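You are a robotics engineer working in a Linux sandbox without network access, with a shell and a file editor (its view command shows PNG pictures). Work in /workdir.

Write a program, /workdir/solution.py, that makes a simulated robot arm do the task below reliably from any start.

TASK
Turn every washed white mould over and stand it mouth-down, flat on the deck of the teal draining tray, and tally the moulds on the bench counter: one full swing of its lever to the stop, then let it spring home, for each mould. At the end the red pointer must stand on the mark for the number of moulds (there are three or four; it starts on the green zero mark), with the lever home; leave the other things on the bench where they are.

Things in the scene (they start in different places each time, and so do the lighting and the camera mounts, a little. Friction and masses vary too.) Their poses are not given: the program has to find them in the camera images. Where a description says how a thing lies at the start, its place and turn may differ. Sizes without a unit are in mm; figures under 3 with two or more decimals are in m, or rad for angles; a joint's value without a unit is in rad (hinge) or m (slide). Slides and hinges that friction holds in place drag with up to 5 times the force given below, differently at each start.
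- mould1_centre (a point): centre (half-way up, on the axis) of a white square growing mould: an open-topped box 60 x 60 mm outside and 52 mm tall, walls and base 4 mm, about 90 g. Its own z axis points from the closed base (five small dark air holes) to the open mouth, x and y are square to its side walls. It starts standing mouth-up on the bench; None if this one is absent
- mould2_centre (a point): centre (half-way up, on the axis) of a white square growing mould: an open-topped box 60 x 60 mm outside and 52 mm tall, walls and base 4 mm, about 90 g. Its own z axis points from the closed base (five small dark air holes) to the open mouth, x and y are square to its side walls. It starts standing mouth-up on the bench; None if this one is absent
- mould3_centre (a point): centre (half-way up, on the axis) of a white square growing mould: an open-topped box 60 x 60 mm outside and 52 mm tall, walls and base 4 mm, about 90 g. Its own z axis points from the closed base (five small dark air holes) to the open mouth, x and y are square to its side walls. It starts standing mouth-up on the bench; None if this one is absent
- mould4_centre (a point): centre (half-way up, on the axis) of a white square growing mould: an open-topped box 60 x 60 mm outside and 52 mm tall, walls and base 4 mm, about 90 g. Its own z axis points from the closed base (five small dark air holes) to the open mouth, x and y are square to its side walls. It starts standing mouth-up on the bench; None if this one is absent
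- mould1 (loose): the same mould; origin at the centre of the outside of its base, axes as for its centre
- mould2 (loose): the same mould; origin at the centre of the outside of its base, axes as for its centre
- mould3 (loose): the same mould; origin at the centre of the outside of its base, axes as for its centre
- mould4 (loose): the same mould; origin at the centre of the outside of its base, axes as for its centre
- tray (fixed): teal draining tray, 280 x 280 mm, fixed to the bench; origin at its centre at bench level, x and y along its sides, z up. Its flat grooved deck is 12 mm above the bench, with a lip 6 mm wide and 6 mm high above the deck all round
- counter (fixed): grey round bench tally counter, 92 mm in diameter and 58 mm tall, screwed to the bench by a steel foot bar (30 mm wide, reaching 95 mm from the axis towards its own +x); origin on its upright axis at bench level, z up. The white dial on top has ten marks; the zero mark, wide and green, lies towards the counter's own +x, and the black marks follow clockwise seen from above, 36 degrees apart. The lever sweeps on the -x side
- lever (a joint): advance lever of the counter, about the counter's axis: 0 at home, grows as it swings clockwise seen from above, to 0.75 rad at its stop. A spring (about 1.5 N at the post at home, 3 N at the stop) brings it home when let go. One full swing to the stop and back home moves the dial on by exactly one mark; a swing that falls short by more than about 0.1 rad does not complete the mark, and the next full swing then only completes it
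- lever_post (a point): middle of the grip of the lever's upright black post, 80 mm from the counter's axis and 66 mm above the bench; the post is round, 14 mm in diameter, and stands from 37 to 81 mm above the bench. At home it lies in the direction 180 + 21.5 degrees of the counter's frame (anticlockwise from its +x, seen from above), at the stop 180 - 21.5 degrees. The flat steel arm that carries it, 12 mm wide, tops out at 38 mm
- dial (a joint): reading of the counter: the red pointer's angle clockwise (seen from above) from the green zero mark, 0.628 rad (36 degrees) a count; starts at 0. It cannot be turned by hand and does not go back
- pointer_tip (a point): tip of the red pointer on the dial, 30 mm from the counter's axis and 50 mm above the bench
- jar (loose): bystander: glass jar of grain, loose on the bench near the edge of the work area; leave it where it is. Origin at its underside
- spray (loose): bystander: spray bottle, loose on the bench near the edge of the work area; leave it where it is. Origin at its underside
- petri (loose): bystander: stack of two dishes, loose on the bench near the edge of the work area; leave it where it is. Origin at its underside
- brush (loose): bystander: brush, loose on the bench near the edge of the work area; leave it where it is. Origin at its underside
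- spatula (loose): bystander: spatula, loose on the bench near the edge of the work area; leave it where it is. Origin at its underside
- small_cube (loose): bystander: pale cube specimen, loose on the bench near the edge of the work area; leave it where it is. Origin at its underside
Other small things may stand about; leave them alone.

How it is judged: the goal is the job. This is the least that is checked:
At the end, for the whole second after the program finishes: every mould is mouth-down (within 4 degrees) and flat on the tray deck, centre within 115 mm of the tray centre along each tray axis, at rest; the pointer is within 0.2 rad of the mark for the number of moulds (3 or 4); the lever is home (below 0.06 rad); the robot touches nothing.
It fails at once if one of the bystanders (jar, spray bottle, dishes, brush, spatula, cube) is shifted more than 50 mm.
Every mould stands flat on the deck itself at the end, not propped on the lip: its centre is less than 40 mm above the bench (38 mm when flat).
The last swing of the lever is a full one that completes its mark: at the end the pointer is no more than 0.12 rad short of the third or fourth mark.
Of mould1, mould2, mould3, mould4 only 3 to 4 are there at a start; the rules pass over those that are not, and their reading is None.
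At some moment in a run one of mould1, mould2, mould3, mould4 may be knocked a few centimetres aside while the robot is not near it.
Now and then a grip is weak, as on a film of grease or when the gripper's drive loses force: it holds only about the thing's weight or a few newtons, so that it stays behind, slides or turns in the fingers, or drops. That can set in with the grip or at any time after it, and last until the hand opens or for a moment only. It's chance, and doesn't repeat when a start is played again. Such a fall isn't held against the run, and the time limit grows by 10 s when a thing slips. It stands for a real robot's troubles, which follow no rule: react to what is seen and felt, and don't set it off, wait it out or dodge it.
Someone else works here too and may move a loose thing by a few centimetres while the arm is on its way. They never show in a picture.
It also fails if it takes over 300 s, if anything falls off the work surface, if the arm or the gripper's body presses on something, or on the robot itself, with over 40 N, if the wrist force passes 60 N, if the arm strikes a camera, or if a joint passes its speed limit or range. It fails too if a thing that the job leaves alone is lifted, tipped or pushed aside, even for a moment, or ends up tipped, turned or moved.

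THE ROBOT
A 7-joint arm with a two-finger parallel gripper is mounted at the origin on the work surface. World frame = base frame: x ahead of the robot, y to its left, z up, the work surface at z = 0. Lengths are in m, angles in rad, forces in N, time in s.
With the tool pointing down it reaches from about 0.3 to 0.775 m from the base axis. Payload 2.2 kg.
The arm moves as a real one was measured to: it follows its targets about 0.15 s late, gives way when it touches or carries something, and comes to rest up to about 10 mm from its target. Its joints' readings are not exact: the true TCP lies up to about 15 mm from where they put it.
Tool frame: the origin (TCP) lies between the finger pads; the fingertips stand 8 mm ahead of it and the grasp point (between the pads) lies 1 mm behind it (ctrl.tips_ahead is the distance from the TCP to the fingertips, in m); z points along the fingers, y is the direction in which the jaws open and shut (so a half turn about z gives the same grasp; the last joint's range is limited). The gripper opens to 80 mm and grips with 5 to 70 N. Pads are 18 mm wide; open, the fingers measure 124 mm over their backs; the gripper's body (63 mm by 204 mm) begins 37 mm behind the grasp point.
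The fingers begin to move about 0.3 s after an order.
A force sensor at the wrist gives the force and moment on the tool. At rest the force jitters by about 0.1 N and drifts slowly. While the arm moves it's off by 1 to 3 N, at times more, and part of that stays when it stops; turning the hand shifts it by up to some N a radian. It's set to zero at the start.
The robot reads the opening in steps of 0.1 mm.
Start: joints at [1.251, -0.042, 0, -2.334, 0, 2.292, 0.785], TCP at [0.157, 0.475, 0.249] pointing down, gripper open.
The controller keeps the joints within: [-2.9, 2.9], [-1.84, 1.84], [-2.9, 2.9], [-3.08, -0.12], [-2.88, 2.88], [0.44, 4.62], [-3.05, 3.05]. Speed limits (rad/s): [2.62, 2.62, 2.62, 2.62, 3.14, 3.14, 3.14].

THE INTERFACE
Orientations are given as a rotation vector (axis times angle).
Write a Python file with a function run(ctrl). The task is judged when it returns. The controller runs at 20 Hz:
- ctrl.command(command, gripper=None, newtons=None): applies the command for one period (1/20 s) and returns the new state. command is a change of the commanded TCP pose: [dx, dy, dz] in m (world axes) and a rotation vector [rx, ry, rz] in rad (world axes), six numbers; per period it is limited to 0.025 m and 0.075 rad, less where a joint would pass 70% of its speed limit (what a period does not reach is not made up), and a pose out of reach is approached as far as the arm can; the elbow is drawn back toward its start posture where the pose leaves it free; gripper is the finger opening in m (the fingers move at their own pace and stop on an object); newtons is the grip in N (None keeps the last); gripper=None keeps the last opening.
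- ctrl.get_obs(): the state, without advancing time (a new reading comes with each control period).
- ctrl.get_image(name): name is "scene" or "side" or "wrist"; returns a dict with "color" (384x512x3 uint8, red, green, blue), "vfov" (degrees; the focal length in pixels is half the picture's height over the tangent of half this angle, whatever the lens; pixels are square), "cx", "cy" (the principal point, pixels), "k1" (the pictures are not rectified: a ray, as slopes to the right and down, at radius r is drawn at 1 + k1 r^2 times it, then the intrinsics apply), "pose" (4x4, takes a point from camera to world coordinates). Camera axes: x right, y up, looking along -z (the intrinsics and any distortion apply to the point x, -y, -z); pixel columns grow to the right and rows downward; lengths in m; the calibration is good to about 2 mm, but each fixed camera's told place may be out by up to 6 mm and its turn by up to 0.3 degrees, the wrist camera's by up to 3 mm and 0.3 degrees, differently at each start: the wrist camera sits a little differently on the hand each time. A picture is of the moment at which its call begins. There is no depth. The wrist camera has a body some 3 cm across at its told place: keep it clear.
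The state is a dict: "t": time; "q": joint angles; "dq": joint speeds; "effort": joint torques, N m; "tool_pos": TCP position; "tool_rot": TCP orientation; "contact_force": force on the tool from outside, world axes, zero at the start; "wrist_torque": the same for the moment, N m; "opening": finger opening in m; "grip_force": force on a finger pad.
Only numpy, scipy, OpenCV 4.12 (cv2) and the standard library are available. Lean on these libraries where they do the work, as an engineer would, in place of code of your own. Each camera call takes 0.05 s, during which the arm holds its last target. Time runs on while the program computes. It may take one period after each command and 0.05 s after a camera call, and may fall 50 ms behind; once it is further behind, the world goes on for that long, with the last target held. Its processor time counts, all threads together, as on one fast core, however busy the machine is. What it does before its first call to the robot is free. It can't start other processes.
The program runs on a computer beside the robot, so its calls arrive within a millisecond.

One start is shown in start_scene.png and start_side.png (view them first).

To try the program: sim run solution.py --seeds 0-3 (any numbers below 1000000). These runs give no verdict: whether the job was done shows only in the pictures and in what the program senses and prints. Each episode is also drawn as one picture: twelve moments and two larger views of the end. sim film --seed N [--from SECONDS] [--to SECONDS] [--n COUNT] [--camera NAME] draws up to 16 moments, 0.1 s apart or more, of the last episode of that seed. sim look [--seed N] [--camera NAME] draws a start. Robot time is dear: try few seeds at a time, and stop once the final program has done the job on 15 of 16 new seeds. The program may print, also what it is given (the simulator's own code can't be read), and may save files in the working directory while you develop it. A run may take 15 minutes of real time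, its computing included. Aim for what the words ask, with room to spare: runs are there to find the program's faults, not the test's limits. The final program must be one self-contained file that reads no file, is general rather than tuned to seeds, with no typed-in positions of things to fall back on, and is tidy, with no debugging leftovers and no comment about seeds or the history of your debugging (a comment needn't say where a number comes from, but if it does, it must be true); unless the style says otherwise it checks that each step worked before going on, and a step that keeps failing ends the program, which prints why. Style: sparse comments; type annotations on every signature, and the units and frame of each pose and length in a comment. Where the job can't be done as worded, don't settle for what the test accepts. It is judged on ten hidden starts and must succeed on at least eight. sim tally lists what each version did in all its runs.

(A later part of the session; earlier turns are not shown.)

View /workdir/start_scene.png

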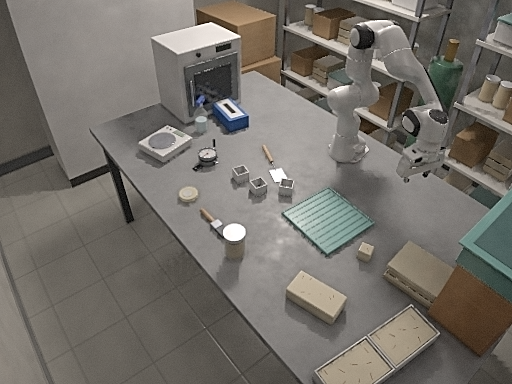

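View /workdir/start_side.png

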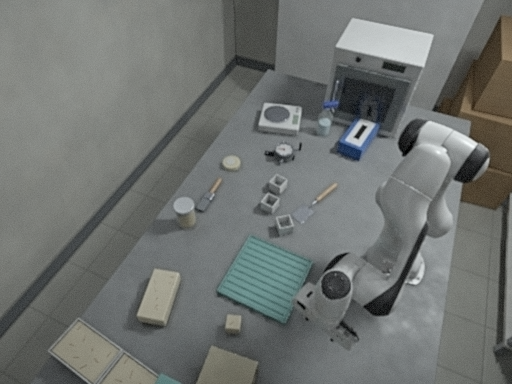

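# ---------------------------------------------------------------- finding moulds

TOP, FLANK, MOUTH, BASE = range(4)


@dataclass
class EdgeMatch:
    points: Array  # m, world
    pixels: Array
    normals: Array  # in the picture
    offsets: Array  # pixels along the normal to the edge found
    support: Array  # 0 to 1
    kinds: Array
    seen: Array


def mould_edges(mould: Array, eye: Array) -> tuple[Array, ...]:
    """Points on the edges that face the eye (m, mould frame), with direction, bright side, sign and kind.

    BASE edges are where the mouth's inner edges would be if the mould faced the other way.
    """
    eye, up, unit = local(mould, eye), mould[2, :3], np.eye(3)
    rows = []
    for a, sb, sc in itertools.product(range(3), (-1, 1), (-1, 1)):
        b, c = (a + 1) % 3, (a + 2) % 3
        if max(sb * eye[b] - MOULD_HALF[b], sc * eye[c] - MOULD_HALF[c]) > 0.005:
            on_b, on_c = sb * up[b] > 0.75, sc * up[c] > 0.75
            rows.append(((sb * unit[b] + sc * unit[c]) * MOULD_HALF, unit[a] * MOULD_HALF,
                         -sc * unit[c] if on_b else -sb * unit[b], on_b or on_c, TOP if on_b or on_c else FLANK))
    end, inner = np.sign(eye[2]), MOULD_HALF[0] - MOULD_WALL
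    if abs(eye[2]) - MOULD_HALF[2] > 0.22 * np.linalg.norm(eye):
        for a, s in itertools.product((0, 1), (-1, 1)):
            rows.append((s * inner * unit[1 - a] + end * unit[2] * MOULD_HALF, inner * unit[a],
                         s * unit[1 - a], end * up[2] > 0.75, MOUTH if end > 0 else BASE))
    spread = np.linspace(-0.8, 0.8, 9)
    middle, along, bright, signed, kinds = (np.repeat(column, len(spread), 0) for column in zip(*rows))
    return middle + along * np.tile(spread, len(rows))[:, None], along, bright, signed, kinds


def match_edges(view: View, mould: Array, reach: float) -> EdgeMatch:
    """Look up to reach (pixels) across each of a mould's edges for a step in brightness."""
    points, along, bright, signed, kinds = mould_edges(mould, view.eye)
    pixels = view.project(apply(mould, points))
    tangents = view.project(apply(mould, points + 0.01 * along)) - pixels
    tangents /= np.linalg.norm(tangents, axis=1, keepdims=True) + 1e-9
    normals = tangents[:, ::-1] * [-1, 1]
    inward = view.project(apply(mould, points + 0.001 * bright)) - pixels
    normals *= np.where((normals * inward).sum(1) < 0, -1, 1)[:, None]
    step = max(0.5, reach / 8)
    shifts = step * np.arange(-np.ceil(reach / step) - 1, np.ceil(reach / step) + 2)
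    line = pixels[:, None] + shifts[:, None] * normals[:, None]
    rise = sum(sign * sample(view.light, line + (sign * normals + side * tangents)[:, None])
               for sign in (-1, 1) for side in (-1.2, 0, 1.2)) / 3
    rise = np.where(signed[:, None], np.maximum(rise, -0.3 * rise), np.abs(rise))
    best = np.argmax((rise * np.exp(-0.5 * (shifts / reach) ** 2))[:, 1:-1], 1) + 1
    before, peak, after = (rise[np.arange(len(best)), best + k] for k in (-1, 0, 1))
    offsets = shifts[best] + step * np.clip(0.5 * (after - before) / np.maximum(2 * peak - before - after, 1e-6),
                                            -0.5, 0.5)
    points = apply(mould, points)
    return EdgeMatch(points, pixels, normals, offsets, np.minimum(peak / 0.15, 1), kinds, view.sees(points))


def fit_mould(view: View, mould: Array, reaches: tuple[float, ...], z_spread: float = 0.002,
              tilt_spread: float = 1e-5, mouth: bool = True) -> Array:
    """Pull a mould's pose onto the picture's edges, searching each of reaches (m) across them in turn."""
    mould, z = mould.copy(), mould[2, 3]
    stiffness = np.array([0.05, 0.05, z_spread, tilt_spread, tilt_spread, 1]) ** -2.0
    for reach in reaches:
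        span = max(reach * view.focal / np.linalg.norm(mould[:3, 3] - view.eye), 1.5)
        found = match_edges(view, mould, span)
        weights = np.array([1, 0.5, mouth, 0])[found.kinds] * found.seen * found.support
        weights /= span ** 2 + 4 * found.offsets ** 2
        depth = found.points @ view.matrix[2, :3] + view.matrix[2, 3]
        slope = (found.normals @ view.matrix[:2, :3]
                 - (found.normals * found.pixels).sum(1)[:, None] * view.matrix[2, :3]) / depth[:, None]
        jac = np.c_[slope, np.cross(found.points - mould[:3, 3], slope)]
        pull = jac.T @ (weights * found.offsets)
        pull[2] += stiffness[2] * (z - mould[2, 3])
        change = np.linalg.solve(jac.T @ (jac * weights[:, None]) + np.diag(stiffness), pull)
        mould[:3, 3] += change[:3]
        mould[:3, :3] = cv2.Rodrigues(change[3:])[0] @ mould[:3, :3]
    return mould


def mould_score(view: View, mould: Array) -> float:
    """How well, from 0 to 1, the picture bears out a mould in this pose."""
    found = match_edges(view, mould, 1.5)
    if found.seen[found.kinds == TOP].mean() < 0.6:
        return 0.0
    support = found.support * np.clip(2 - np.abs(found.offsets) / 1.1, 0, 1)
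    support = np.where(found.kinds == BASE, 1 - support, support)
    return float(np.average(support, weights=np.array([1, 0.5, 0.7, 0.7])[found.kinds] * found.seen))


def bright_squares(view: View, z: float) -> list[Array]:
    """Rough poses of whatever looks like a mould's top face at about height z, the best first."""
    cell, half, size = 0.002, 14, 400
    centre = view.on_plane(view.corners.mean(0, keepdims=True), z)[0, :2]
    found = []
    for turn in np.arange(0, QUARTER, QUARTER / 12):
        axes = make_pose((0, 0, 0), (0, 0, turn))[:2, :2] * cell
        corner = centre - axes @ [size / 2, size / 2]
        plan = view.plan(view.light, corner, z, cell, (size, size), turn)
        dx = cv2.blur(np.clip(cv2.Sobel(plan, -1, 1, 0, ksize=1), -0.2, 0.2), (1, 21))
        dy = cv2.blur(np.clip(cv2.Sobel(plan, -1, 0, 1, ksize=1), -0.2, 0.2), (21, 1))
        slack = np.ones((1, 5), np.uint8)
        sides = np.array([cv2.dilate(dx, slack)[half:-half, :-2 * half],
                          cv2.dilate(-dx, slack)[half:-half, 2 * half:],
                          cv2.dilate(dy, slack.T)[:-2 * half, half:-half],
                          cv2.dilate(-dy, slack.T)[2 * half:, half:-half]])
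        score = cv2.blur((sides.min(0) + sides.mean(0)) / 2, (3, 3))
        for row, col in np.argwhere((score > 0.07) & (score >= cv2.dilate(score, np.ones((9, 9), np.uint8)))):
            found.append((score[row, col], corner + axes @ [col + half, row + half], turn))
    squares: list[Array] = []
    for _, xy, turn in sorted(found, key=lambda item: -item[0]):
        if all(np.hypot(*(xy - other[:2, 3])) > 0.04 for other in squares):
            squares.append(make_pose((*xy, z), (0, 0, turn)))
    return squares


def seat(view: View, square: Array, rotvec: Any, floor: float) -> Array:
    """The mould, turned by rotvec and standing on floor (m), whose top face the view shows at square."""
    mould = square @ make_pose((0, 0, 0), rotvec)
    half_height = np.abs(mould[2, :3]) @ MOULD_HALF
    mould[:3, 3] = view.on_plane(view.project(square[None, :3, 3]), floor + 2 * half_height)[0]
    mould[2, 3] -= half_height
    return mould


COARSE = (0.006, 0.005, 0.004, 0.003, 0.002)  # m
FINE = (0.002, 0.0015, 0.001)  # m
END_FOR_END = make_pose((0, 0, 0), (np.pi, 0, 0))


def best_fit(view: View, guesses: list[Array], tilt_spread: float = 1e-5) -> tuple[float, Array]:
    """Best score and pose that any guess leads to, with its mouth at either end; ties keep the guess."""
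    fits = []
    z_spread = 0.002 + 0.1 * tilt_spread
    for guess in guesses:
        outline = fit_mould(view, guess, COARSE, z_spread, tilt_spread, mouth=False)
        for mould in (outline, outline @ END_FOR_END):
            mould = fit_mould(view, mould, FINE, z_spread, tilt_spread)
            fits.append((mould_score(view, mould) - 0.01 * (len(fits) % 2), mould))
    return max(fits, key=lambda fit: fit[0])


def sight_upright_moulds(views: list[View]) -> list[list[tuple[View, Array]]]:
    """For each mould that stands mouth-up on the bench, the views that show it and its pose in each."""
    groups: list[list[tuple[View, Array]]] = []
    for view in views:
        for square in bright_squares(view, 2 * MOULD_HALF[2])[:8]:
            mould = fit_mould(view, seat(view, square, (0, 0, 0), 0), COARSE + FINE, 0.01, 0.02)
            if mould_score(view, mould) > 0.85 and view.sees(footprint(mould)).all():
                group = next((g for g in groups if apart(g[0][1], mould) < 0.035), None)
                if group is None:
                    groups.append(group := [])
                group.append((view, mould))
    return [group for group in groups if len(group) >= 3]


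def calibrate(groups: list[list[tuple[View, Array]]]) -> tuple[Calibration, float]:
    """Joint offsets and camera mount that make all sightings agree, and the misfit left (pixels)."""
    rim = np.array([[x, y, MOULD_HALF[2]] for x in (-0.028, 0.028) for y in (-0.028, 0.028)])  # m, mould frame
    start = np.array([[*group[0][1][:2, 3], bearing(group[0][1][:, 0])] for group in groups])
    owner, q, told, pixels = [], [], [], []
    for i, group in enumerate(groups):
        for view, mould in group:
            quarters = np.round((start[i, 2] - bearing(mould[:, 0])) / QUARTER)
            pixels.append(view.project(apply(mould @ make_pose((0, 0, 0), (0, 0, quarters * QUARTER)), rim)))
            owner.append(i)
            q.append(view.shot.q)
            told.append(view.shot.image["pose"])
    spread = np.repeat([0.01, 0.002, 0.003], [7, 3, 3])  # rad, m, rad

    def unpack(x: Array) -> Calibration:
        return Calibration(x[:7], make_pose(x[7:10], x[10:13]))

    def misfit(x: Array) -> Array:
        moulds = np.array([make_pose((a, b, MOULD_HALF[2]), (0, 0, c)) for a, b, c in x[13:].reshape(-1, 3)])
        cameras = unpack(x).camera(np.array(q), np.array(told))
        rays = apply(np.linalg.inv(cameras) @ moulds[owner], rim) @ groups[0][0][0].lens.T
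        return np.r_[2 * (rays[..., :2] / rays[..., 2:] - pixels).ravel(), x[:13] / spread]

    result = optimize.least_squares(misfit, np.r_[np.zeros(13), start.ravel()], x_scale=0.01,
                                    loss="huber", f_scale=2.0, max_nfev=12)
    return unpack(result.x), float(np.median(np.abs(result.fun[:-13]))) / 2


# ---------------------------------------------------------------- finding the fixed things

MAP_CORNER = np.array([0.0, -0.75])  # m: x, y of the mapped part of the bench
MAP_CELL = 0.0025  # m
MAP_SIZE = (400, 600)  # cells along x, y
TEAL, RED = (-2, 1, 1), (2, -2, 0)


def map_points() -> Array:
    cols, rows = np.meshgrid(np.arange(MAP_SIZE[0]), np.arange(MAP_SIZE[1]))
    return np.dstack([MAP_CORNER[0] + MAP_CELL * cols, MAP_CORNER[1] + MAP_CELL * rows, 0 * cols])


def tinted_patches(views: list[View], tint: tuple[int, int, int], level: float, z: float) -> list[Any]:
    """Rectangles (centre and sides in m, turn in rad) round patches that most views show tinted at height z."""
    votes, count = np.zeros((2, *MAP_SIZE[::-1]), np.float32)
    for view in views:
        votes += view.plan((view.tint(tint) > level) * view.clear, MAP_CORNER, z, MAP_CELL, MAP_SIZE)
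        count += view.plan(view.clear, MAP_CORNER, z, MAP_CELL, MAP_SIZE)
    mask = ((votes > 0.6 * count) & (count > 1.5)).astype(np.uint8)
    outlines = cv2.findContours(mask, cv2.RETR_EXTERNAL, cv2.CHAIN_APPROX_SIMPLE)[0]
    return [(MAP_CORNER + MAP_CELL * np.array(centre), MAP_CELL * np.sort(sides), np.radians(turn))
            for centre, sides, turn in map(cv2.minAreaRect, outlines)]


def find_tray(views: list[View]) -> Array:
    for centre, sides, turn in tinted_patches(views, TEAL, 0.06, TRAY_HALF[2]):
        if np.abs(sides - 2 * TRAY_HALF[0]).max() < 0.012:
            return make_pose((*centre, 0), (0, 0, turn))
    raise Setback("the tray was not found")


def find_pointer(view: View, near: Array) -> Array | None:
    """Pose at bench level on the axis of the red pointer near x, y, its own x along the pointer."""
    cell, size = 0.0005, 220
    corner = near - cell * size / 2
    plan = view.plan(view.tint(RED) * view.clear, corner, POINTER_Z + 0.001, cell, (size, size))
    labels = cv2.connectedComponents((plan > max(0.1, 0.45 * plan.max())).astype(np.uint8))[1]
    if plan.max() < 0.15:
        return None
    mask = labels == labels.flat[plan.argmax()]
    depth = ndimage.distance_transform_edt(mask)
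    hub = np.argwhere(depth > 0.8 * depth.max()).mean(0)[::-1]
    spokes = (np.argwhere(mask)[:, ::-1] - hub) * cell
    length = np.linalg.norm(spokes, axis=1)
    if not (0.024 < length.max() < 0.036 and 0.003 < depth.max() * cell < 0.008):
        return None
    return make_pose((*(corner + cell * hub), 0), (0, 0, bearing(spokes[length > 0.012].mean(0))))


def find_counter(views: list[View]) -> Array:
    for centre, sides, _ in tinted_patches(views, RED, 0.15, POINTER_Z):
        if sides[0] < 0.016 and 0.004 < sides[1] < 0.045:
            overhead = sorted(views, key=lambda view: np.hypot(*(view.eye[:2] - centre)))[:5]
            found = [pose for view in overhead if (pose := find_pointer(view, centre)) is not None]
            if len(found) >= 2:
                mean = np.median(found, axis=0)
                return make_pose(mean[:3, 3], (0, 0, bearing(mean[:, 0])))
    raise Setback("the counter was not found")


def height_map(views: list[View]) -> Array:
    """Heights (m) over the map's cells, from a plane sweep that lines up edges across the views."""
    levels = np.arange(-0.006, 0.24, 0.006)
    images = [cv2.GaussianBlur(view.light, (0, 0), 0.8) for view in views]
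    agreement = np.zeros((len(levels), *MAP_SIZE[::-1]), np.float32)
    for layer, z in zip(agreement, levels):
        cosines, sines, count = np.zeros((3, *layer.shape), np.float32)
        for view, image in zip(views, images):
            cells = (view.on_plane(view.corners, z)[:, :2] - MAP_CORNER) / MAP_CELL
            low, high = np.clip([cells.min(0), cells.max(0)], 0, MAP_SIZE).astype(int)
            if (high - low).min() < 4:
                continue
            plan, clear = (view.plan(source, MAP_CORNER + MAP_CELL * low, z, MAP_CELL, high - low)
                           for source in (image, view.clear))
            dx, dy = cv2.Sobel(plan, -1, 1, 0, ksize=1), cv2.Sobel(plan, -1, 0, 1, ksize=1)
            weight = clear / (dx * dx + dy * dy + 0.005)
            window = np.s_[low[1]:high[1], low[0]:high[0]]
            cosines[window] += (dx * dx - dy * dy) * weight
            sines[window] += 2 * dx * dy * weight
            count[window] += clear
        layer[:] = cv2.blur(cv2.magnitude(cosines, sines) / (count + 1.5), (3, 3))

    votes = np.zeros(agreement.shape, np.uint8)
    index = np.arange(len(levels))[:, None]
    for view, image in zip(views, images):
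        edges = cv2.Canny(np.uint8(np.clip(80 * (image - 2.4), 0, 255)), 16, 32)
        pixels = np.argwhere(edges * view.clear)[:, ::-1]
        cells = np.rint((view.on_plane(pixels, levels[:, None])[..., :2] - MAP_CORNER) / MAP_CELL).astype(int)
        cols, rows = np.moveaxis(np.clip(cells, 0, np.subtract(MAP_SIZE, 1)), -1, 0)
        scores = agreement[index, rows, cols]
        best, peak = scores.argmax(0), scores.max(0)
        rival = np.where(np.abs(index - best) > 3, scores, 0).max(0)
        sure = np.flatnonzero((peak > 0.3) & (rival < 0.85 * peak))
        hits = np.zeros_like(votes)
        for shift in itertools.product((-1, 0, 1), repeat=3):
            spots = np.array([best[sure], rows[best[sure], sure], cols[best[sure], sure]]) + np.c_[list(shift)]
            hits.flat[np.ravel_multi_index(spots, hits.shape, mode="clip")] = 1
        votes += hits
    solid = votes >= 3
    parts, _ = ndimage.label(solid)
    solid &= (np.bincount(parts.ravel()) >= 40)[parts]
    return np.float32((solid * (levels[:, None, None] - 0.003)).max(0))


# ---------------------------------------------------------------- the scene and plans in it

@dataclass
class Grasp:
    index: int  # of the mould
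    goal: Array
    tilt: float  # of the hand at the set-down
    offset: Array  # m, TCP from the mould's centre at the set-down, in axes turned to the heading
    rotation: Array  # of the mould at the set-down, in the same axes
    cost: float  # m of clearance that a better choice is worth
    room: float = 0.0  # m of clearance


@dataclass
class Move:
    grasp: Grasp
    set_down: Array  # goal
    result: Array  # pose of the mould afterwards
    merit: float


def grasps_of(index: int, mould: Array) -> Iterator[Grasp]:
    """Corner grasps that give a mould its next quarter turn, and top grasps that only shift it."""
    rise = int(np.argmax(np.abs(mould[2, :3])))
    up = mould[:3, rise] * np.sign(mould[2, rise])
    for axis, sign in itertools.product(range(3), (-1, 1)):
        if axis == rise or 2 not in (axis, rise):
            continue
        ahead = sign * mould[:3, axis]
        frame = np.c_[ahead, np.cross(up, ahead), up]
        ways = [(0.0, 0.0, 0.0, 0.009 * (stance(mould) != DOWN))]
        if stance(mould) == UP or (stance(mould) == SIDE and sign < 0):
            ways += [(tilt, -QUARTER, MOULD_HALF[axis] - INSET, 0.005 * abs(tilt - np.radians(30)))
                     for tilt in np.radians([20, 25, 30, 35, 42])]
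        for tilt, turn, forward, cost in ways:
            offset = np.array([forward, 0, MOULD_HALF[rise] - INSET])
            turned = make_pose((0, 0, 0), (0, turn, 0))[:3, :3]
            goal = make_goals(mould[:3, 3] + frame @ offset, bearing(ahead), tilt - np.arcsin(ahead[2]))
            yield Grasp(index, goal, tilt + turn, turned @ offset, turned @ frame.T @ mould[:3, :3], cost)


class Scene:
    """The tray, the counter, the moulds and the distance to everything else on the bench."""

    VOXEL = 2 * MAP_CELL

    def __init__(self, tray: Array, counter: Array, moulds: list[Array], heights: Array) -> None:
        self.tray, self.counter, self.moulds = tray, counter, moulds
        self.count = len(moulds)
        cells = map_points()
        heights = np.where(heights < 0.008, 0, heights)
        heights[box_distance(tray, TRAY_HALF, cells) < 0.010] = 0
        for mould in moulds:
            heights[box_distance(mould, MOULD_HALF + [0, 0, 1], cells) < 0.010] = 0
        heights = cv2.morphologyEx(heights, cv2.MORPH_CLOSE, cv2.getStructuringElement(cv2.MORPH_ELLIPSE, (9, 9)))
        radius = np.linalg.norm(local(counter, cells), axis=-1)
        heights[radius < COUNTER_RADIUS + 0.004] = COUNTER_TOP
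        post = np.linalg.norm(cells - self.on_lever(0.0, 0.0), axis=-1)
        heights[post < POST_RADIUS + 0.003] = POST_TOP
        self.heights = cv2.dilate(heights, np.ones((2, 2), np.uint8))[::2, ::2].T
        levels = self.VOXEL * np.arange(64)
        self.free = self.VOXEL * ndimage.distance_transform_edt(levels > self.heights[..., None] + self.VOXEL / 2)

    def on_lever(self, angle: float, z: float) -> Array:
        """The point at height z on the post's axis with the lever at angle."""
        turn = LEVER_HOME - angle
        return apply(self.counter, np.array([[POST_ORBIT * np.cos(turn), POST_ORBIT * np.sin(turn), z]]))[0]

    def floor(self, pose: Array) -> float:
        return DECK_Z * bool(np.abs(local(self.tray, pose[:3, 3])[:2]).max() < TRAY_HALF[0])

    def deck_margin(self, mould: Array) -> Array:
        """Distance (m) from a mould to the tray's lip, negative unless it is wholly inside."""
        return DECK_HALF - np.abs(local(self.tray, footprint(mould))[..., :2]).max(axis=(-1, -2))

    def is_done(self, mould: Array) -> bool:
        flat = mould[2, 2] < -np.cos(0.06) and mould[2, 3] < DECK_Z + MOULD_HALF[2] + 0.008
        return bool(flat and self.deck_margin(mould) > 0.002)

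    def mould_gap(self, points: Array, skip: int | None) -> Array:
        gap = np.ones(points.shape[:-1])
        for i, mould in enumerate(self.moulds):
            if i != skip:
                gap = np.minimum(gap, box_distance(mould, MOULD_HALF, points))
        return gap

    def room(self, poses: Array, balls: Array, skip: int | None = None) -> Array:
        """Clearance (m) of balls fixed to each pose, the mould numbered skip aside."""
        points = apply(poses, balls[:, :3])
        voxels = np.moveaxis(points - [*MAP_CORNER, 0], -1, 0) / self.VOXEL
        gap = ndimage.map_coordinates(self.free, voxels, order=1, mode="nearest") - 0.003
        gap = np.minimum(gap, box_distance(self.tray, TRAY_HALF, points))
        return (np.minimum(gap, self.mould_gap(points, skip)) - balls[:, 3]).min(-1)

    def arm_room(self, q: Array, skip: int | None = None) -> Array:
        poses = link_poses(q)
        rooms = [self.room(poses[..., link, :, :], balls, skip) for link, balls in ARM_BALLS.items()]
        to_base = np.linalg.norm(poses[..., 4:, :2, 3], axis=-1).min(-1) - 0.22
        return np.min(rooms + [to_base], axis=0)

    def reach_room(self, goals: Array, skip: int | None = None) -> Array:
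        """Clearance (m) of the arm at each goal, less a margin; negative where it cannot get there."""
        q = np.tile(Q_START, (len(goals), 1))
        q[:, 0] = bearing(goals)
        route = np.linspace(make_goals(tcp_pose(q)[:, :3, 3], q[:, 0], 0), raised(goals, 2 * HOVER), 12)
        qs, able = predict_joints(q, np.concatenate([route, [raised(goals, HOVER), goals, goals]]), 0.3)
        return np.where(able, self.arm_room(qs[-1], skip) - 0.01, -1)

    def spots(self, grasp: Grasp) -> tuple[Array, Array]:
        """Frames on the deck (x along the heading) where a mould might be set down, and their costs (m)."""
        turn = bearing(self.tray[:, 0])
        turn += QUARTER * np.round((bearing(self.tray[:, 3]) + QUARTER - turn) / QUARTER)
        grid = np.array(list(itertools.product(np.linspace(-0.08, 0.08, 9), np.linspace(-0.08, 0.08, 9),
                                               np.arange(-6, 6) * np.pi / 6)))
        if stance(grasp.rotation) == DOWN:
            # Rows fill away from the camera side, so that the hand never leans low over a finished mould.
            slots = np.array([[0.08, -0.06], [0.08, 0.06], [-0.06, -0.06], [-0.06, 0.06]])  # m, tray axes
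            astray = np.linalg.norm(grid[:, None, :2] - slots, axis=-1)
            costs = (0.12 * astray + [0, 0, 0.005, 0.005]).min(1) + 0.004 * np.abs(np.sin(2 * grid[:, 2]))
        else:
            costs = 0.03 * np.linalg.norm(grid[:, :2], axis=1)
        costs += 0.002 * np.abs(grid[:, 2])
        height = DECK_Z + np.abs(grasp.rotation[2]) @ MOULD_HALF
        centres = apply(make_pose(self.tray[:3, 3], (0, 0, turn)), np.c_[grid[:, :2], np.full(len(grid), height)])
        return goal_pose(make_goals(centres, turn + grid[:, 2], 0)) @ END_FOR_END, costs

    def best_move(self, grasp: Grasp) -> Move | None:
        frames, costs = self.spots(grasp)
        results = frames.copy()
        results[:, :3, :3] = frames[:, :3, :3] @ grasp.rotation
        gaps = np.minimum(self.deck_margin(results), self.mould_gap(footprint(results), grasp.index).min(-1))
        frames, costs, results, gaps = (a[gaps > 0.008] for a in (frames, costs, results, gaps))
        visits = [make_goals(apply(frames, grasp.offset[None])[:, 0], bearing(frames[..., 0]), grasp.tilt)]
        if stance(grasp.rotation) != DOWN:
            regrasp = frames[:, :3, 0] if stance(grasp.rotation) == UP else -results[:, :3, 2]
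            corner = frames[:, :3, 3] + 0.013 * (regrasp + [0, 0, 1])
            visits.append(make_goals(corner, bearing(regrasp), np.radians(30)))
        rooms = np.min([self.room(goal_pose(goals), HAND, grasp.index) for goals in visits] + [gaps], axis=0)
        rooms = np.minimum(rooms, AMPLE)
        ranked = [i for i in np.argsort(costs - rooms) if rooms[i] > LEAST]
        for batch in (ranked[i:i + 40] for i in range(0, min(len(ranked), 240), 40)):
            arm = self.reach_room(np.vstack([goals[batch] for goals in visits]), grasp.index)
            room = np.minimum(rooms[batch], arm.reshape(len(visits), -1).min(0))
            if room.max() > LEAST:
                merits = np.where(room > LEAST, room - costs[batch], -1) + grasp.room - grasp.cost
                i = batch[merits.argmax()]
                return Move(grasp, visits[0][i], results[i], merits.max())
        return None

    def plan_move(self, indices: list[int]) -> Move | None:
        """The pick and set-down, among these moulds, with the most room."""
        grasps = []
        for index in indices:
            options = list(grasps_of(index, self.moulds[index]))
            goals = np.array([grasp.goal for grasp in options])
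            rooms = np.minimum(self.room(goal_pose(goals), HAND, index), self.reach_room(goals, index))
            for grasp, room in zip(options, rooms):
                grasp.room = min(room, AMPLE)
                grasp.cost += 0.015 * apart(self.moulds[index], self.tray)
            grasps += [grasp for grasp in options if grasp.room > LEAST]
        best, tried = None, set()
        for grasp in sorted(grasps, key=lambda g: g.cost - g.room):
            kind = (grasp.index, round(grasp.tilt, 2), round(grasp.rotation[0, 2]))
            if kind in tried:
                continue
            if best and (len(tried) >= 6 or grasp.room - grasp.cost + AMPLE < best.merit + 0.001):
                break
            tried.add(kind)
            move = self.best_move(grasp)
            if move and (best is None or move.merit > best.merit):
                best = move
        return best


# ---------------------------------------------------------------- motion

class Arm:
    """Makes the true TCP track goals, whatever the sag and the offsets in the joint readings."""

    LAG = 3  # periods

    def __init__(self, ctrl: Any) -> None:
        self.ctrl = ctrl
        self.state = ctrl.get_obs()
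        self.calibration = Calibration(np.zeros(7), np.eye(4))
        pose = self.pose()
        self.goal = make_goals(pose[:3, 3], bearing(pose[:, 0]), 0)
        self.sent = deque([goal_pose(self.goal)] * self.LAG, maxlen=self.LAG)
        self.holding = False

    def pose(self) -> Array:
        return tcp_pose(self.state["q"] + self.calibration.joints)

    def force(self) -> Array:
        return np.array(self.state["contact_force"])

    def step(self, goal: Array, trim: float = 0.12, opening: float | None = None) -> None:
        target = goal_pose(goal)
        change = pose_error(target, self.sent[-1]) + trim * pose_error(self.sent[0], self.pose())
        self.state = self.ctrl.command(change, opening, GRIP)
        self.sent.append(target)
        self.goal = goal
        if self.holding and self.state["opening"] < 2 * MOULD_HALF[0] - 0.012:
            self.holding = False
            raise Setback("the mould slipped out of the fingers")

    def follow(self, route: Array, limit: float = 18.0) -> None:
        """Run along a route, and stop if the force on the tool changes by more than limit."""
        start = self.force()
        for goal in route:
            self.step(goal)
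            if np.linalg.norm(self.force() - start) > limit:
                self.back_off()
                raise Setback("the hand ran into something")

    def back_off(self) -> None:
        """Take back the travel that has been ordered but not yet made."""
        error = pose_error(self.pose(), self.sent[-1])
        self.step(self.goal + [*error[:3], 0, 0], trim=0)

    def settle(self, periods: int = 12) -> None:
        for i in range(periods):
            self.step(self.goal)
            error = np.abs(pose_error(self.sent[-1], self.pose()))
            if i >= self.LAG and error[:3].max() < 0.001 and error[3:].max() < 0.012:
                break

    def lift(self, height: float) -> None:
        self.follow(blend([self.goal, raised(self.goal, height)]), limit=40.0)

    def set_fingers(self, opening: float) -> float:
        """Move the fingers until they stop, and return the opening (m)."""
        recent: deque[float] = deque(maxlen=3)
        for i in range(40):
            self.step(self.goal, trim=0, opening=opening)
            recent.append(self.state["opening"])
            if i >= 9 and np.ptp(recent) < 0.0008:
                break
        return recent[-1]

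    def feel(self, path: Callable[[float], Array], length: float, speed: float, limit: float) -> float | None:
        """Creep along path(distance in m); return how far the goal had got when the force rose by limit."""
        start = self.force()
        for distance in np.r_[np.arange(0, length, speed * PERIOD), [length] * self.LAG]:
            self.step(path(distance), trim=0.06)
            if np.linalg.norm(self.force() - start) > limit:
                return float(distance)
        return None

    def shoot(self) -> Shot:
        self.state = self.ctrl.get_obs()
        return Shot(self.ctrl.get_image("wrist"), np.array(self.state["q"]))

    def look(self) -> View:
        return View(self.shoot(), self.calibration)


# ---------------------------------------------------------------- the job

def survey_goals(height: float) -> list[Array]:
    """Two arcs over the work area, out along the near one and back along the far one."""
    arcs = [(0.40, turn, -0.6) for turn in (1.0, 0.35, -0.35, -1.0)]
    arcs += [(0.67, turn, -0.5) for turn in (-0.75, -0.25, 0.25, 0.75)]
    return [make_goals(np.array([radius * np.cos(turn), radius * np.sin(turn), height]), 0.5 * turn, tilt)
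            for radius, turn, tilt in arcs]


def sweep(arm: Arm, height: float) -> list[Shot]:
    goals = survey_goals(height)
    arm.follow(blend([arm.goal, goals[0]]))
    shots = []
    for goal in goals[1:]:
        for part in np.array_split(blend([arm.goal, goal], 0.9), 3):
            shots.append(arm.shoot())
            arm.follow(part)
    arm.settle(4)
    return shots + [arm.shoot()]


def map_scene(shots: list[Shot]) -> tuple[Calibration, Scene]:
    views = [View(shot, Calibration(np.zeros(7), np.eye(4))) for shot in shots]
    groups = sight_upright_moulds(views)
    if len(groups) not in (3, 4):
        raise Setback(f"{len(groups)} moulds were found, not three or four")
    calibration, misfit = calibrate(groups)
    if misfit > 0.6:
        raise Setback(f"the views disagree by {misfit:.1f} pixels")
    for view in views:
        view.recalibrate(calibration)
    moulds = []
    for group in groups:
        view, mould = min(group, key=lambda seen: np.linalg.norm(seen[0].eye - seen[1][:3, 3]))
        guess = make_pose((*mould[:2, 3], MOULD_HALF[2]), (0, 0, bearing(mould[:, 0])))
        moulds.append(fit_mould(view, guess, (0.015, 0.01) + COARSE + FINE))
    return calibration, Scene(find_tray(views), find_counter(views), moulds, height_map(views))


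def survey(arm: Arm) -> Scene:
    for height in (0.42, 0.38, 0.44):
        try:
            arm.calibration, scene = map_scene(sweep(arm, height))
            return scene
        except Setback as setback:
            print(f"survey: {setback}")
    raise GiveUp("the survey keeps failing")


class Job:
    SURE = 0.7  # score from which a fit counts as a mould

    def __init__(self, arm: Arm, scene: Scene) -> None:
        self.arm, self.scene = arm, scene
        self.held: int | None = None

    def travel(self, goal: Array) -> None:
        """Go up, across and down to a goal by the lowest route that is clear and within the joints' reach."""
        arm, balls = self.arm, HAND if self.held is None else LOADED_HAND
        start, options = arm.goal, []
        for upright, extra in itertools.product((False, True), (0.0, 0.03, 0.07, 0.12, 0.2)):
            z = max(start[2], goal[2], min(max(start[2], goal[2]) + extra, 0.36))
            across = [raised(end, z - end[2]) for end in (start, goal)]
            if upright:
                across[1:1] = [end * [1, 1, 1, 1, 0] for end in across]
            samples = np.concatenate([np.linspace(a, b, 30) for a, b in zip(across, across[1:])])
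            room = self.scene.room(goal_pose(samples), balls, self.held).min()
            if room < 0.008:
                continue
            route = blend([start, *across, goal])
            qs, able = predict_joints(arm.state["q"], route, 0.03)
            if able:
                haste = (np.abs(np.diff(qs, axis=0)) / PERIOD / Q_SPEED).max(initial=0.55) / 0.55
                room = min(room, self.scene.arm_room(qs, self.held).min())
                options.append((room, blend([start, *across, goal], 1 / min(haste, 3))))
                if room > 0.02:
                    break
        room, route = max(options, key=lambda option: option[0], default=(0.0, None))
        if room < 0.008:
            raise Setback("there is no clear route")
        arm.follow(route)

    def look_down(self, xy: Array, height: float) -> View:
        """A picture from straight above x, y with the TCP at height."""
        headings = np.array([self.arm.goal[3], bearing(xy) + 0.8, bearing(xy)])
        spot = xy * np.clip(np.hypot(*xy), 0.42, 0.68) / np.hypot(*xy)
        places = spot - 0.04 * np.c_[np.cos(headings), np.sin(headings)]
        goals = make_goals(np.c_[places, np.full(3, height)], headings, -0.3)
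        self.travel(goals[np.argmax(self.scene.reach_room(goals) > 0)])
        self.arm.settle(4)
        return self.arm.look()

    def detect(self, view: View) -> list[tuple[float, Array]]:
        """Scores and poses of the moulds in a picture taken from above, whichever way up they are."""
        found = []
        for square in bright_squares(view, 0.062)[:9]:
            turns = [(0, 0, 0), (QUARTER, 0, 0), (0, QUARTER, 0)]
            guesses = [seat(view, square, turn, self.scene.floor(square)) for turn in turns]
            for old, guess in itertools.product(self.scene.moulds, guesses[1:]):
                if apart(old, guess) < 0.04 and old[:3, 2] @ guess[:3, 2] < -0.7:
                    guess[:] = guess @ END_FOR_END
            score, mould = best_fit(view, guesses)
            if 0.4 < score < 0.85:
                propped_score, propped = best_fit(view, guesses, tilt_spread=0.15)
                if propped_score > score + 0.08:
                    score, mould = propped_score - 0.04, propped
            if score > self.SURE and view.sees(footprint(mould)).mean() > 0.85:
                found.append((score, mould))
        return found

    def find_moulds(self, first: Array | None = None) -> None:
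        """Find every mould afresh: look at first (x, y), then where they were, then all over."""
        scene, found = self.scene, []
        places = [scene.tray[:2, 3]] if first is None else [first, scene.tray[:2, 3]]
        unseen = sorted(scene.moulds, key=lambda mould: apart(mould, scene.tray))
        elsewhere = [goal[:2] for goal in survey_goals(0)]
        while len(found) < scene.count:
            unseen = [old for old in unseen if all(apart(old, new) > 0.05 for _, new in found)]
            if places:
                xy = places.pop(0)
            elif unseen:
                nearest = unseen.pop(0)
                xy = np.mean([m[:2, 3] for m in [nearest] + unseen if apart(m, nearest) < 0.22], axis=0)
            elif elsewhere:
                xy = elsewhere.pop()
            else:
                raise Setback(f"only {len(found)} of the {scene.count} moulds can be found")
            ranked = sorted(found + self.detect(self.look_down(xy, 0.30)), key=lambda fit: -fit[0])
            found = []
            for score, mould in ranked:
                if all(apart(mould, other) > 0.045 for _, other in found):
                    found.append((score, mould))
        scene.moulds = [mould for _, mould in found[:scene.count]]

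    def plan(self) -> Move:
        scene = self.scene
        waiting = [i for i, mould in enumerate(scene.moulds) if not scene.is_done(mould)]
        begun = [i for i in waiting if scene.floor(scene.moulds[i]) > 0]
        move = scene.plan_move(begun) or scene.plan_move([i for i in waiting if i not in begun])
        if move is None:
            raise Setback("no mould can be gripped and set down with room to spare")
        return move

    def aim(self, move: Move) -> Grasp | None:
        """Check the mould from just above it; return the corrected grasp, or None if a new plan is needed."""
        scene, index = self.scene, move.grasp.index
        self.travel(raised(move.grasp.goal, HOVER))
        self.arm.settle(6)
        view, expected = self.arm.look(), scene.moulds[index]
        propped = np.abs(expected[2, :3]).max() < np.cos(0.03)
        score, mould = best_fit(view, [expected], 0.1 if propped else 1e-5)
        if score < self.SURE:
            raise Setback("the mould is not where it was")
        scene.moulds[index] = mould
        if mould[:3, 2] @ expected[:3, 2] < 0.9:
            return None
        grasp = min(grasps_of(index, mould), key=lambda g: np.linalg.norm(g.goal - move.grasp.goal))
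        if np.abs(grasp.goal - move.grasp.goal)[3:].max() > 0.2:
            return None
        return grasp if scene.room(goal_pose(grasp.goal), HAND, index) > 0 else None

    def pick(self, grasp: Grasp) -> None:
        arm = self.arm
        arm.follow(blend([arm.goal, raised(grasp.goal, 0.036)]))
        arm.settle(6)
        if arm.feel(lambda depth: raised(grasp.goal, 0.036 - depth), 0.036, 0.05, 7.0) is not None:
            raise Setback("a finger landed on something")
        arm.settle(6)
        if abs(arm.set_fingers(0.0) - 2 * MOULD_HALF[0]) > 0.004:
            raise Setback("the fingers did not close on the mould's sides")
        arm.holding, self.held = True, grasp.index
        arm.lift(HOVER + 0.03)

    def put(self, move: Move) -> None:
        arm, start = self.arm, 0.028  # m above the set-down, where a mould that has swung in the grip would touch
        self.travel(raised(move.set_down, HOVER))
        arm.follow(blend([arm.goal, raised(move.set_down, start)]))
        arm.settle(8)
        touch = arm.feel(lambda depth: raised(move.set_down, start - depth), start + 0.014, 0.03, 4.0)
        error = arm.pose()[2, 3] - move.set_down[2]
        arm.holding = False
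        arm.back_off()
        arm.set_fingers(OPEN)
        self.held = None
        self.scene.moulds[move.grasp.index] = move.result
        arm.lift(HOVER + 0.01)
        if touch is None or abs(error) > 0.006:
            raise Setback(f"the mould did not meet the deck as expected ({1000 * error:+.0f} mm)")

    def recover(self) -> None:
        """Let go, rise clear and find the moulds again."""
        arm = self.arm
        if arm.holding:
            start = arm.goal
            arm.holding = False
            arm.feel(lambda depth: raised(start, -depth), max(start[2] - 0.04, 0), 0.04, 4.0)
            arm.back_off()
        self.held = None
        arm.set_fingers(OPEN)
        arm.lift(max(0.18 - arm.goal[2], 0.0))
        self.find_moulds(arm.goal[:2])

    def turn_moulds(self) -> None:
        """Work until a fresh look shows every mould mouth-down on the deck."""
        setbacks, shaken = 0, False
        while shaken or not all(map(self.scene.is_done, self.scene.moulds)):
            try:
                if shaken:
                    self.recover()
                    shaken = False
                    continue
                move = self.plan()
                grasp = self.aim(move)
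                if grasp is None:
                    setbacks += 1
                else:
                    self.pick(grasp)
                    self.put(move)
                    if stance(move.result) == DOWN:
                        setbacks = 0
                        self.find_moulds()
            except Setback as setback:
                print(f"{self.arm.state['t']:.0f} s: {setback}")
                setbacks, shaken = setbacks + 1, True
            if setbacks > 7 or self.arm.state["t"] > 320:
                raise GiveUp("turning the moulds keeps failing")

    def read_dial(self) -> float:
        """The pointer's angle, clockwise from the zero mark."""
        counter = self.scene.counter
        for height in (0.17, 0.22, 0.27):
            pointer = find_pointer(self.look_down(counter[:2, 3], height), counter[:2, 3])
            if pointer is not None:
                return float(wrap(bearing(counter[:, 0]) - bearing(pointer[:, 0]), 3 * MARK))
        raise GiveUp("the counter's pointer cannot be read")

    def lever_stroke(self) -> tuple[Callable[[float], Array], float]:
        """Goals that push the post with the shut fingers, by distance (m) along its arc, and the run-up (m)."""
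        scene, body = self.scene, HAND[HAND[:, 2] < -0.03]
        run_up, options = 0.012, []
        for quarter, turning in itertools.product(range(4), (1.0, 0.3)):
            def stroke(distance: float, quarter: int = quarter, turning: float = turning) -> Array:
                angle = (distance - run_up) / POST_ORBIT
                post = scene.on_lever(angle, 0.064)
                behind = bearing(post - scene.counter[:3, 3]) + QUARTER
                post += (POST_RADIUS + (0.015, 0.009)[quarter % 2]) * np.array([np.cos(behind), np.sin(behind), 0])
                middle = wrap(bearing(scene.counter[:, 0]) + quarter * QUARTER, bearing(post) + Q_START[6])
                return np.r_[post, middle - turning * (angle - LEVER_SWING / 2), 0]

            goals = np.array([stroke(d) for d in np.linspace(0, 2 * run_up + POST_ORBIT * LEVER_SWING, 7)])
            room = min(scene.room(goal_pose(goals), body).min(), scene.reach_room(goals).min())
            options.append((min(room, AMPLE) - 0.002 * (quarter != 1) + 0.001 * turning, stroke))
        merit, stroke = max(options, key=lambda option: option[0])
        if merit < LEAST:
            raise GiveUp("there is no room to work the lever")
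        return stroke, run_up

    def swing_lever(self, stroke: Callable[[float], Array], run_up: float) -> None:
        """Push the post until the stop is felt, then back away so that the spring takes it home."""
        arm = self.arm
        self.travel(raised(stroke(0), HOVER))
        arm.set_fingers(0.0)
        if arm.feel(lambda depth: raised(stroke(0), HOVER - depth), HOVER, 0.06, 7.0) is not None:
            raise Setback("the fingers landed on the counter")
        arm.settle(4)
        full = run_up + POST_ORBIT * LEVER_SWING
        stop = arm.feel(stroke, full + 0.022, 0.04, 9.0)
        back = (1 + np.cos(np.linspace(0, np.pi, 22))) / 2 * (full + 0.022 if stop is None else stop)
        arm.follow(np.array([stroke(distance) for distance in back]), limit=30.0)
        arm.settle(4)
        if stop is None or stop < full - 0.006:
            raise Setback("the lever's stop was not felt where it should be")

    def tally(self) -> None:
        """Swing the lever until the dial shows the number of moulds."""
        stroke, run_up = self.lever_stroke()
        reading, setbacks = self.read_dial(), 0
        while reading < self.scene.count * MARK - 0.09:
            try:
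                self.swing_lever(stroke, run_up)
            except Setback as setback:
                print(f"{self.arm.state['t']:.0f} s: {setback}")
            self.arm.lift(HOVER)
            self.arm.set_fingers(OPEN)
            before, reading = reading, self.read_dial()
            setbacks += reading < before + MARK / 2
            if setbacks > 3:
                raise GiveUp("the counter does not advance")
        if reading > self.scene.count * MARK + 0.2:
            raise GiveUp("the counter has gone too far")
        print(f"the dial reads {reading / MARK:.2f}")


def run(ctrl: Any) -> None:
    cv2.setNumThreads(1)
    arm = Arm(ctrl)
    try:
        arm.step(arm.goal, opening=OPEN)
        job = Job(arm, survey(arm))
        job.turn_moulds()
        job.tally()
        job.find_moulds()
        job.turn_moulds()
        print(f"{job.scene.count} moulds are mouth-down on the tray and tallied")
    except (GiveUp, Setback) as reason:
        print(f"stopped: {reason}")
E
cat > dev/tail.py <<'E'

# ======== dev wrapper
import pickle, time, traceback
np.set_printoptions(precision=3,suppress=True,linewidth=170)
class Rec:
    def __init__(s,c): s.c=c;s.log=[];s.imgs=[];s.arm=None
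    def get_obs(s): return s.c.get_obs()
    def command(s,d,g=None,n=None):
        o=s.c.command(d,g,n); s.log.append(dict(o,goal=s.arm.goal.copy())); return o
    def get_image(s,n):
        o=s.c.get_obs();im=s.c.get_image(n); s.imgs.append((dict(im),dict(o))); return im
def _trace(cls,name,fmt=None):
    f=getattr(cls,name)
    def g(self,*a,**k):
        t=time.process_time();r=f(self,*a,**k)
        print(f"[{REC.arm.state['t']:.1f}] {name}",fmt(self,a,r) if fmt else '',f'cpu {time.process_time()-t:.2f}');return r
    setattr(cls,name,g)
_ai=Arm.__init__
def _i(s,c): _ai(s,c); REC.arm=s
Arm.__init__=_i
_ji=Job.__init__
def _j(s,a,sc):
    _ji(s,a,sc); REC.scene0=dict(tray=sc.tray,counter=sc.counter,moulds=list(sc.moulds),cal=(a.calibration.joints,a.calibration.mount))
    print('cal',a.calibration.joints*1e3,a.calibration.mount[:3,3]*1e3,'tray',sc.tray[:2,3],'counter',sc.counter[:2,3],[m[:3,3] for m in sc.moulds])
Job.__init__=_j
def _m(m): return f"{stance(m)}@{(m[:3,3]*1e3).round()} t{np.degrees(np.arccos(min(1,np.abs(m[2,:3]).max()))):.0f}"
_trace(Job,'plan',lambda s,a,r:f"m{r.grasp.index} {r.grasp.goal} room {r.grasp.room*1e3:.0f} -> {r.set_down} merit {r.merit*1e3:.0f}")
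_trace(Job,'aim',lambda s,a,r:f"{None if r is None else (r.goal-a[0].grasp.goal)*1e3} sc {mould_score(View(Shot(REC.imgs[-1][0],REC.imgs[-1][1]['q']),s.arm.calibration),s.scene.moulds[a[0].grasp.index]):.2f}")
_trace(Job,'detect',lambda s,a,r:[f"{x:.2f} {_m(m)}" for x,m in r])
_trace(Job,'read_dial',lambda s,a,r:r/MARK)
_f=Arm.feel
def _feel(s,p,L,v,lim):
    r=_f(s,p,L,v,lim)
    if r is not None or lim!=7: print(f"[{s.state['t']:.1f}]  feel",r,L,s.force(),'err',pose_error(s.sent[-1],s.pose())*1e3,'grip',round(s.state['grip_force'],1),s.state['opening'])
    return r
Arm.feel=_feel
_run=run
def run(ctrl):
    global REC
    REC=Rec(ctrl);REC.scene0=None
    try:_run(REC)
    except Exception: print(traceback.format_exc())
    f=f'/workdir/dev/r_{int(time.time()*100)%100000000}.pkl';print(f)
    pickle.dump((REC.log,REC.imgs,REC.scene0),open(f,'wb'))
E
cat > dev/t1.py <<'E'
import sys;sys.path.insert(0,'.')
from solution import *
import pickle,glob,time
cv2.setNumThreads(1)
np.set_printoptions(precision=3,suppress=True,linewidth=170)
out=[]
for f in sorted(glob.glob('dev/p2_*.pkl')):
    log,imgs=pickle.load(open(f,'rb'))
    t=time.time();cal,sc=map_scene([Shot(im,o['q']) for _,im,o in imgs[2:]]);print(time.time()-t,cal.joints*1e3,sc.tray[:2,3],sc.counter[:2,3],bearing(sc.counter[:,0]))
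    out.append(cv2.applyColorMap(np.clip(sc.heights/.15*255,0,255).astype(np.uint8),cv2.COLORMAP_TURBO)[::-1,::-1])
    job=Job(None,sc)
    while not all(map(sc.is_done,sc.moulds)):
        t=time.time();r=job.plan();print(f"{time.time()-t:.2f} m{r.grasp.index} {r.grasp.goal} room {r.grasp.room*1e3:.0f} -> {r.set_down} merit {r.merit*1e3:.0f}",stance(r.result));sc.moulds[r.grasp.index]=r.result
    s,_=job.lever_stroke();print(s(0),s(.07))
cv2.imwrite('dev/m.png',cv2.resize(np.vstack([np.hstack(out[:2]),np.hstack(out[2:])]),None,fx=2.5,fy=2.5,interpolation=cv2.INTER_NEAREST))
for g in [survey_goals(h) for h in(.42,.44,.38)]:
    r=np.vstack([blend([a,b]) for a,b in zip([make_goals(np.array([.157,.475,.249]),1.251,0)]+g,g)]);qs,ok=predict_joints(Q_START,r,.03);print(ok,len(r),qs.min(0),qs.max(0),np.abs(np.diff(qs,axis=0)).max(0)*20/Q_SPEED)
E
OMP_NUM_THREADS=1 python3 dev/t1.py
```

View /workdir/dev/m.png

```text
6.086970806121826 [ 2.351  4.65   1.699 -3.307 12.96  -6.98   3.728] [0.518 0.237] [ 0.523 -0.447] -0.2355413624128827
0.12 m0 [ 0.663 -0.21   0.037  0.012  0.349] room 9 -> [ 0.517  0.226  0.057  1.512 -1.222] merit 17 0
0.05 m0 [0.519 0.248 0.057 1.512 0.524] room 16 -> [ 0.582  0.298  0.049  1.512 -1.047] merit 32 -1
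0.08 m1 [ 0.569 -0.241  0.037  0.256  0.524] room 3 -> [ 0.515  0.186  0.057  1.512 -1.047] merit 10 0
0.04 m1 [0.516 0.208 0.057 1.512 0.524] room 16 -> [ 0.462  0.305  0.049  1.512 -1.047] merit 31 -1
Traceback (most recent call last):
  File "/workdir/dev/t1.py", line 13, in <module>
    t=time.time();r=job.plan();print(f"{time.time()-t:.2f} m{r.grasp.index} {r.grasp.goal} room {r.grasp.room*1e3:.0f} -> {r.set_down} merit {r.merit*1e3:.0f}",stance(r.result));sc.moulds[r.grasp.index]=r.result
                    ~~~~~~~~^^
  File "/workdir/solution.py", line 970, in plan
    raise Setback("no mould can be gripped and set down with room to spare")
solution.Setback: no mould can be gripped and set down with room to spare
```

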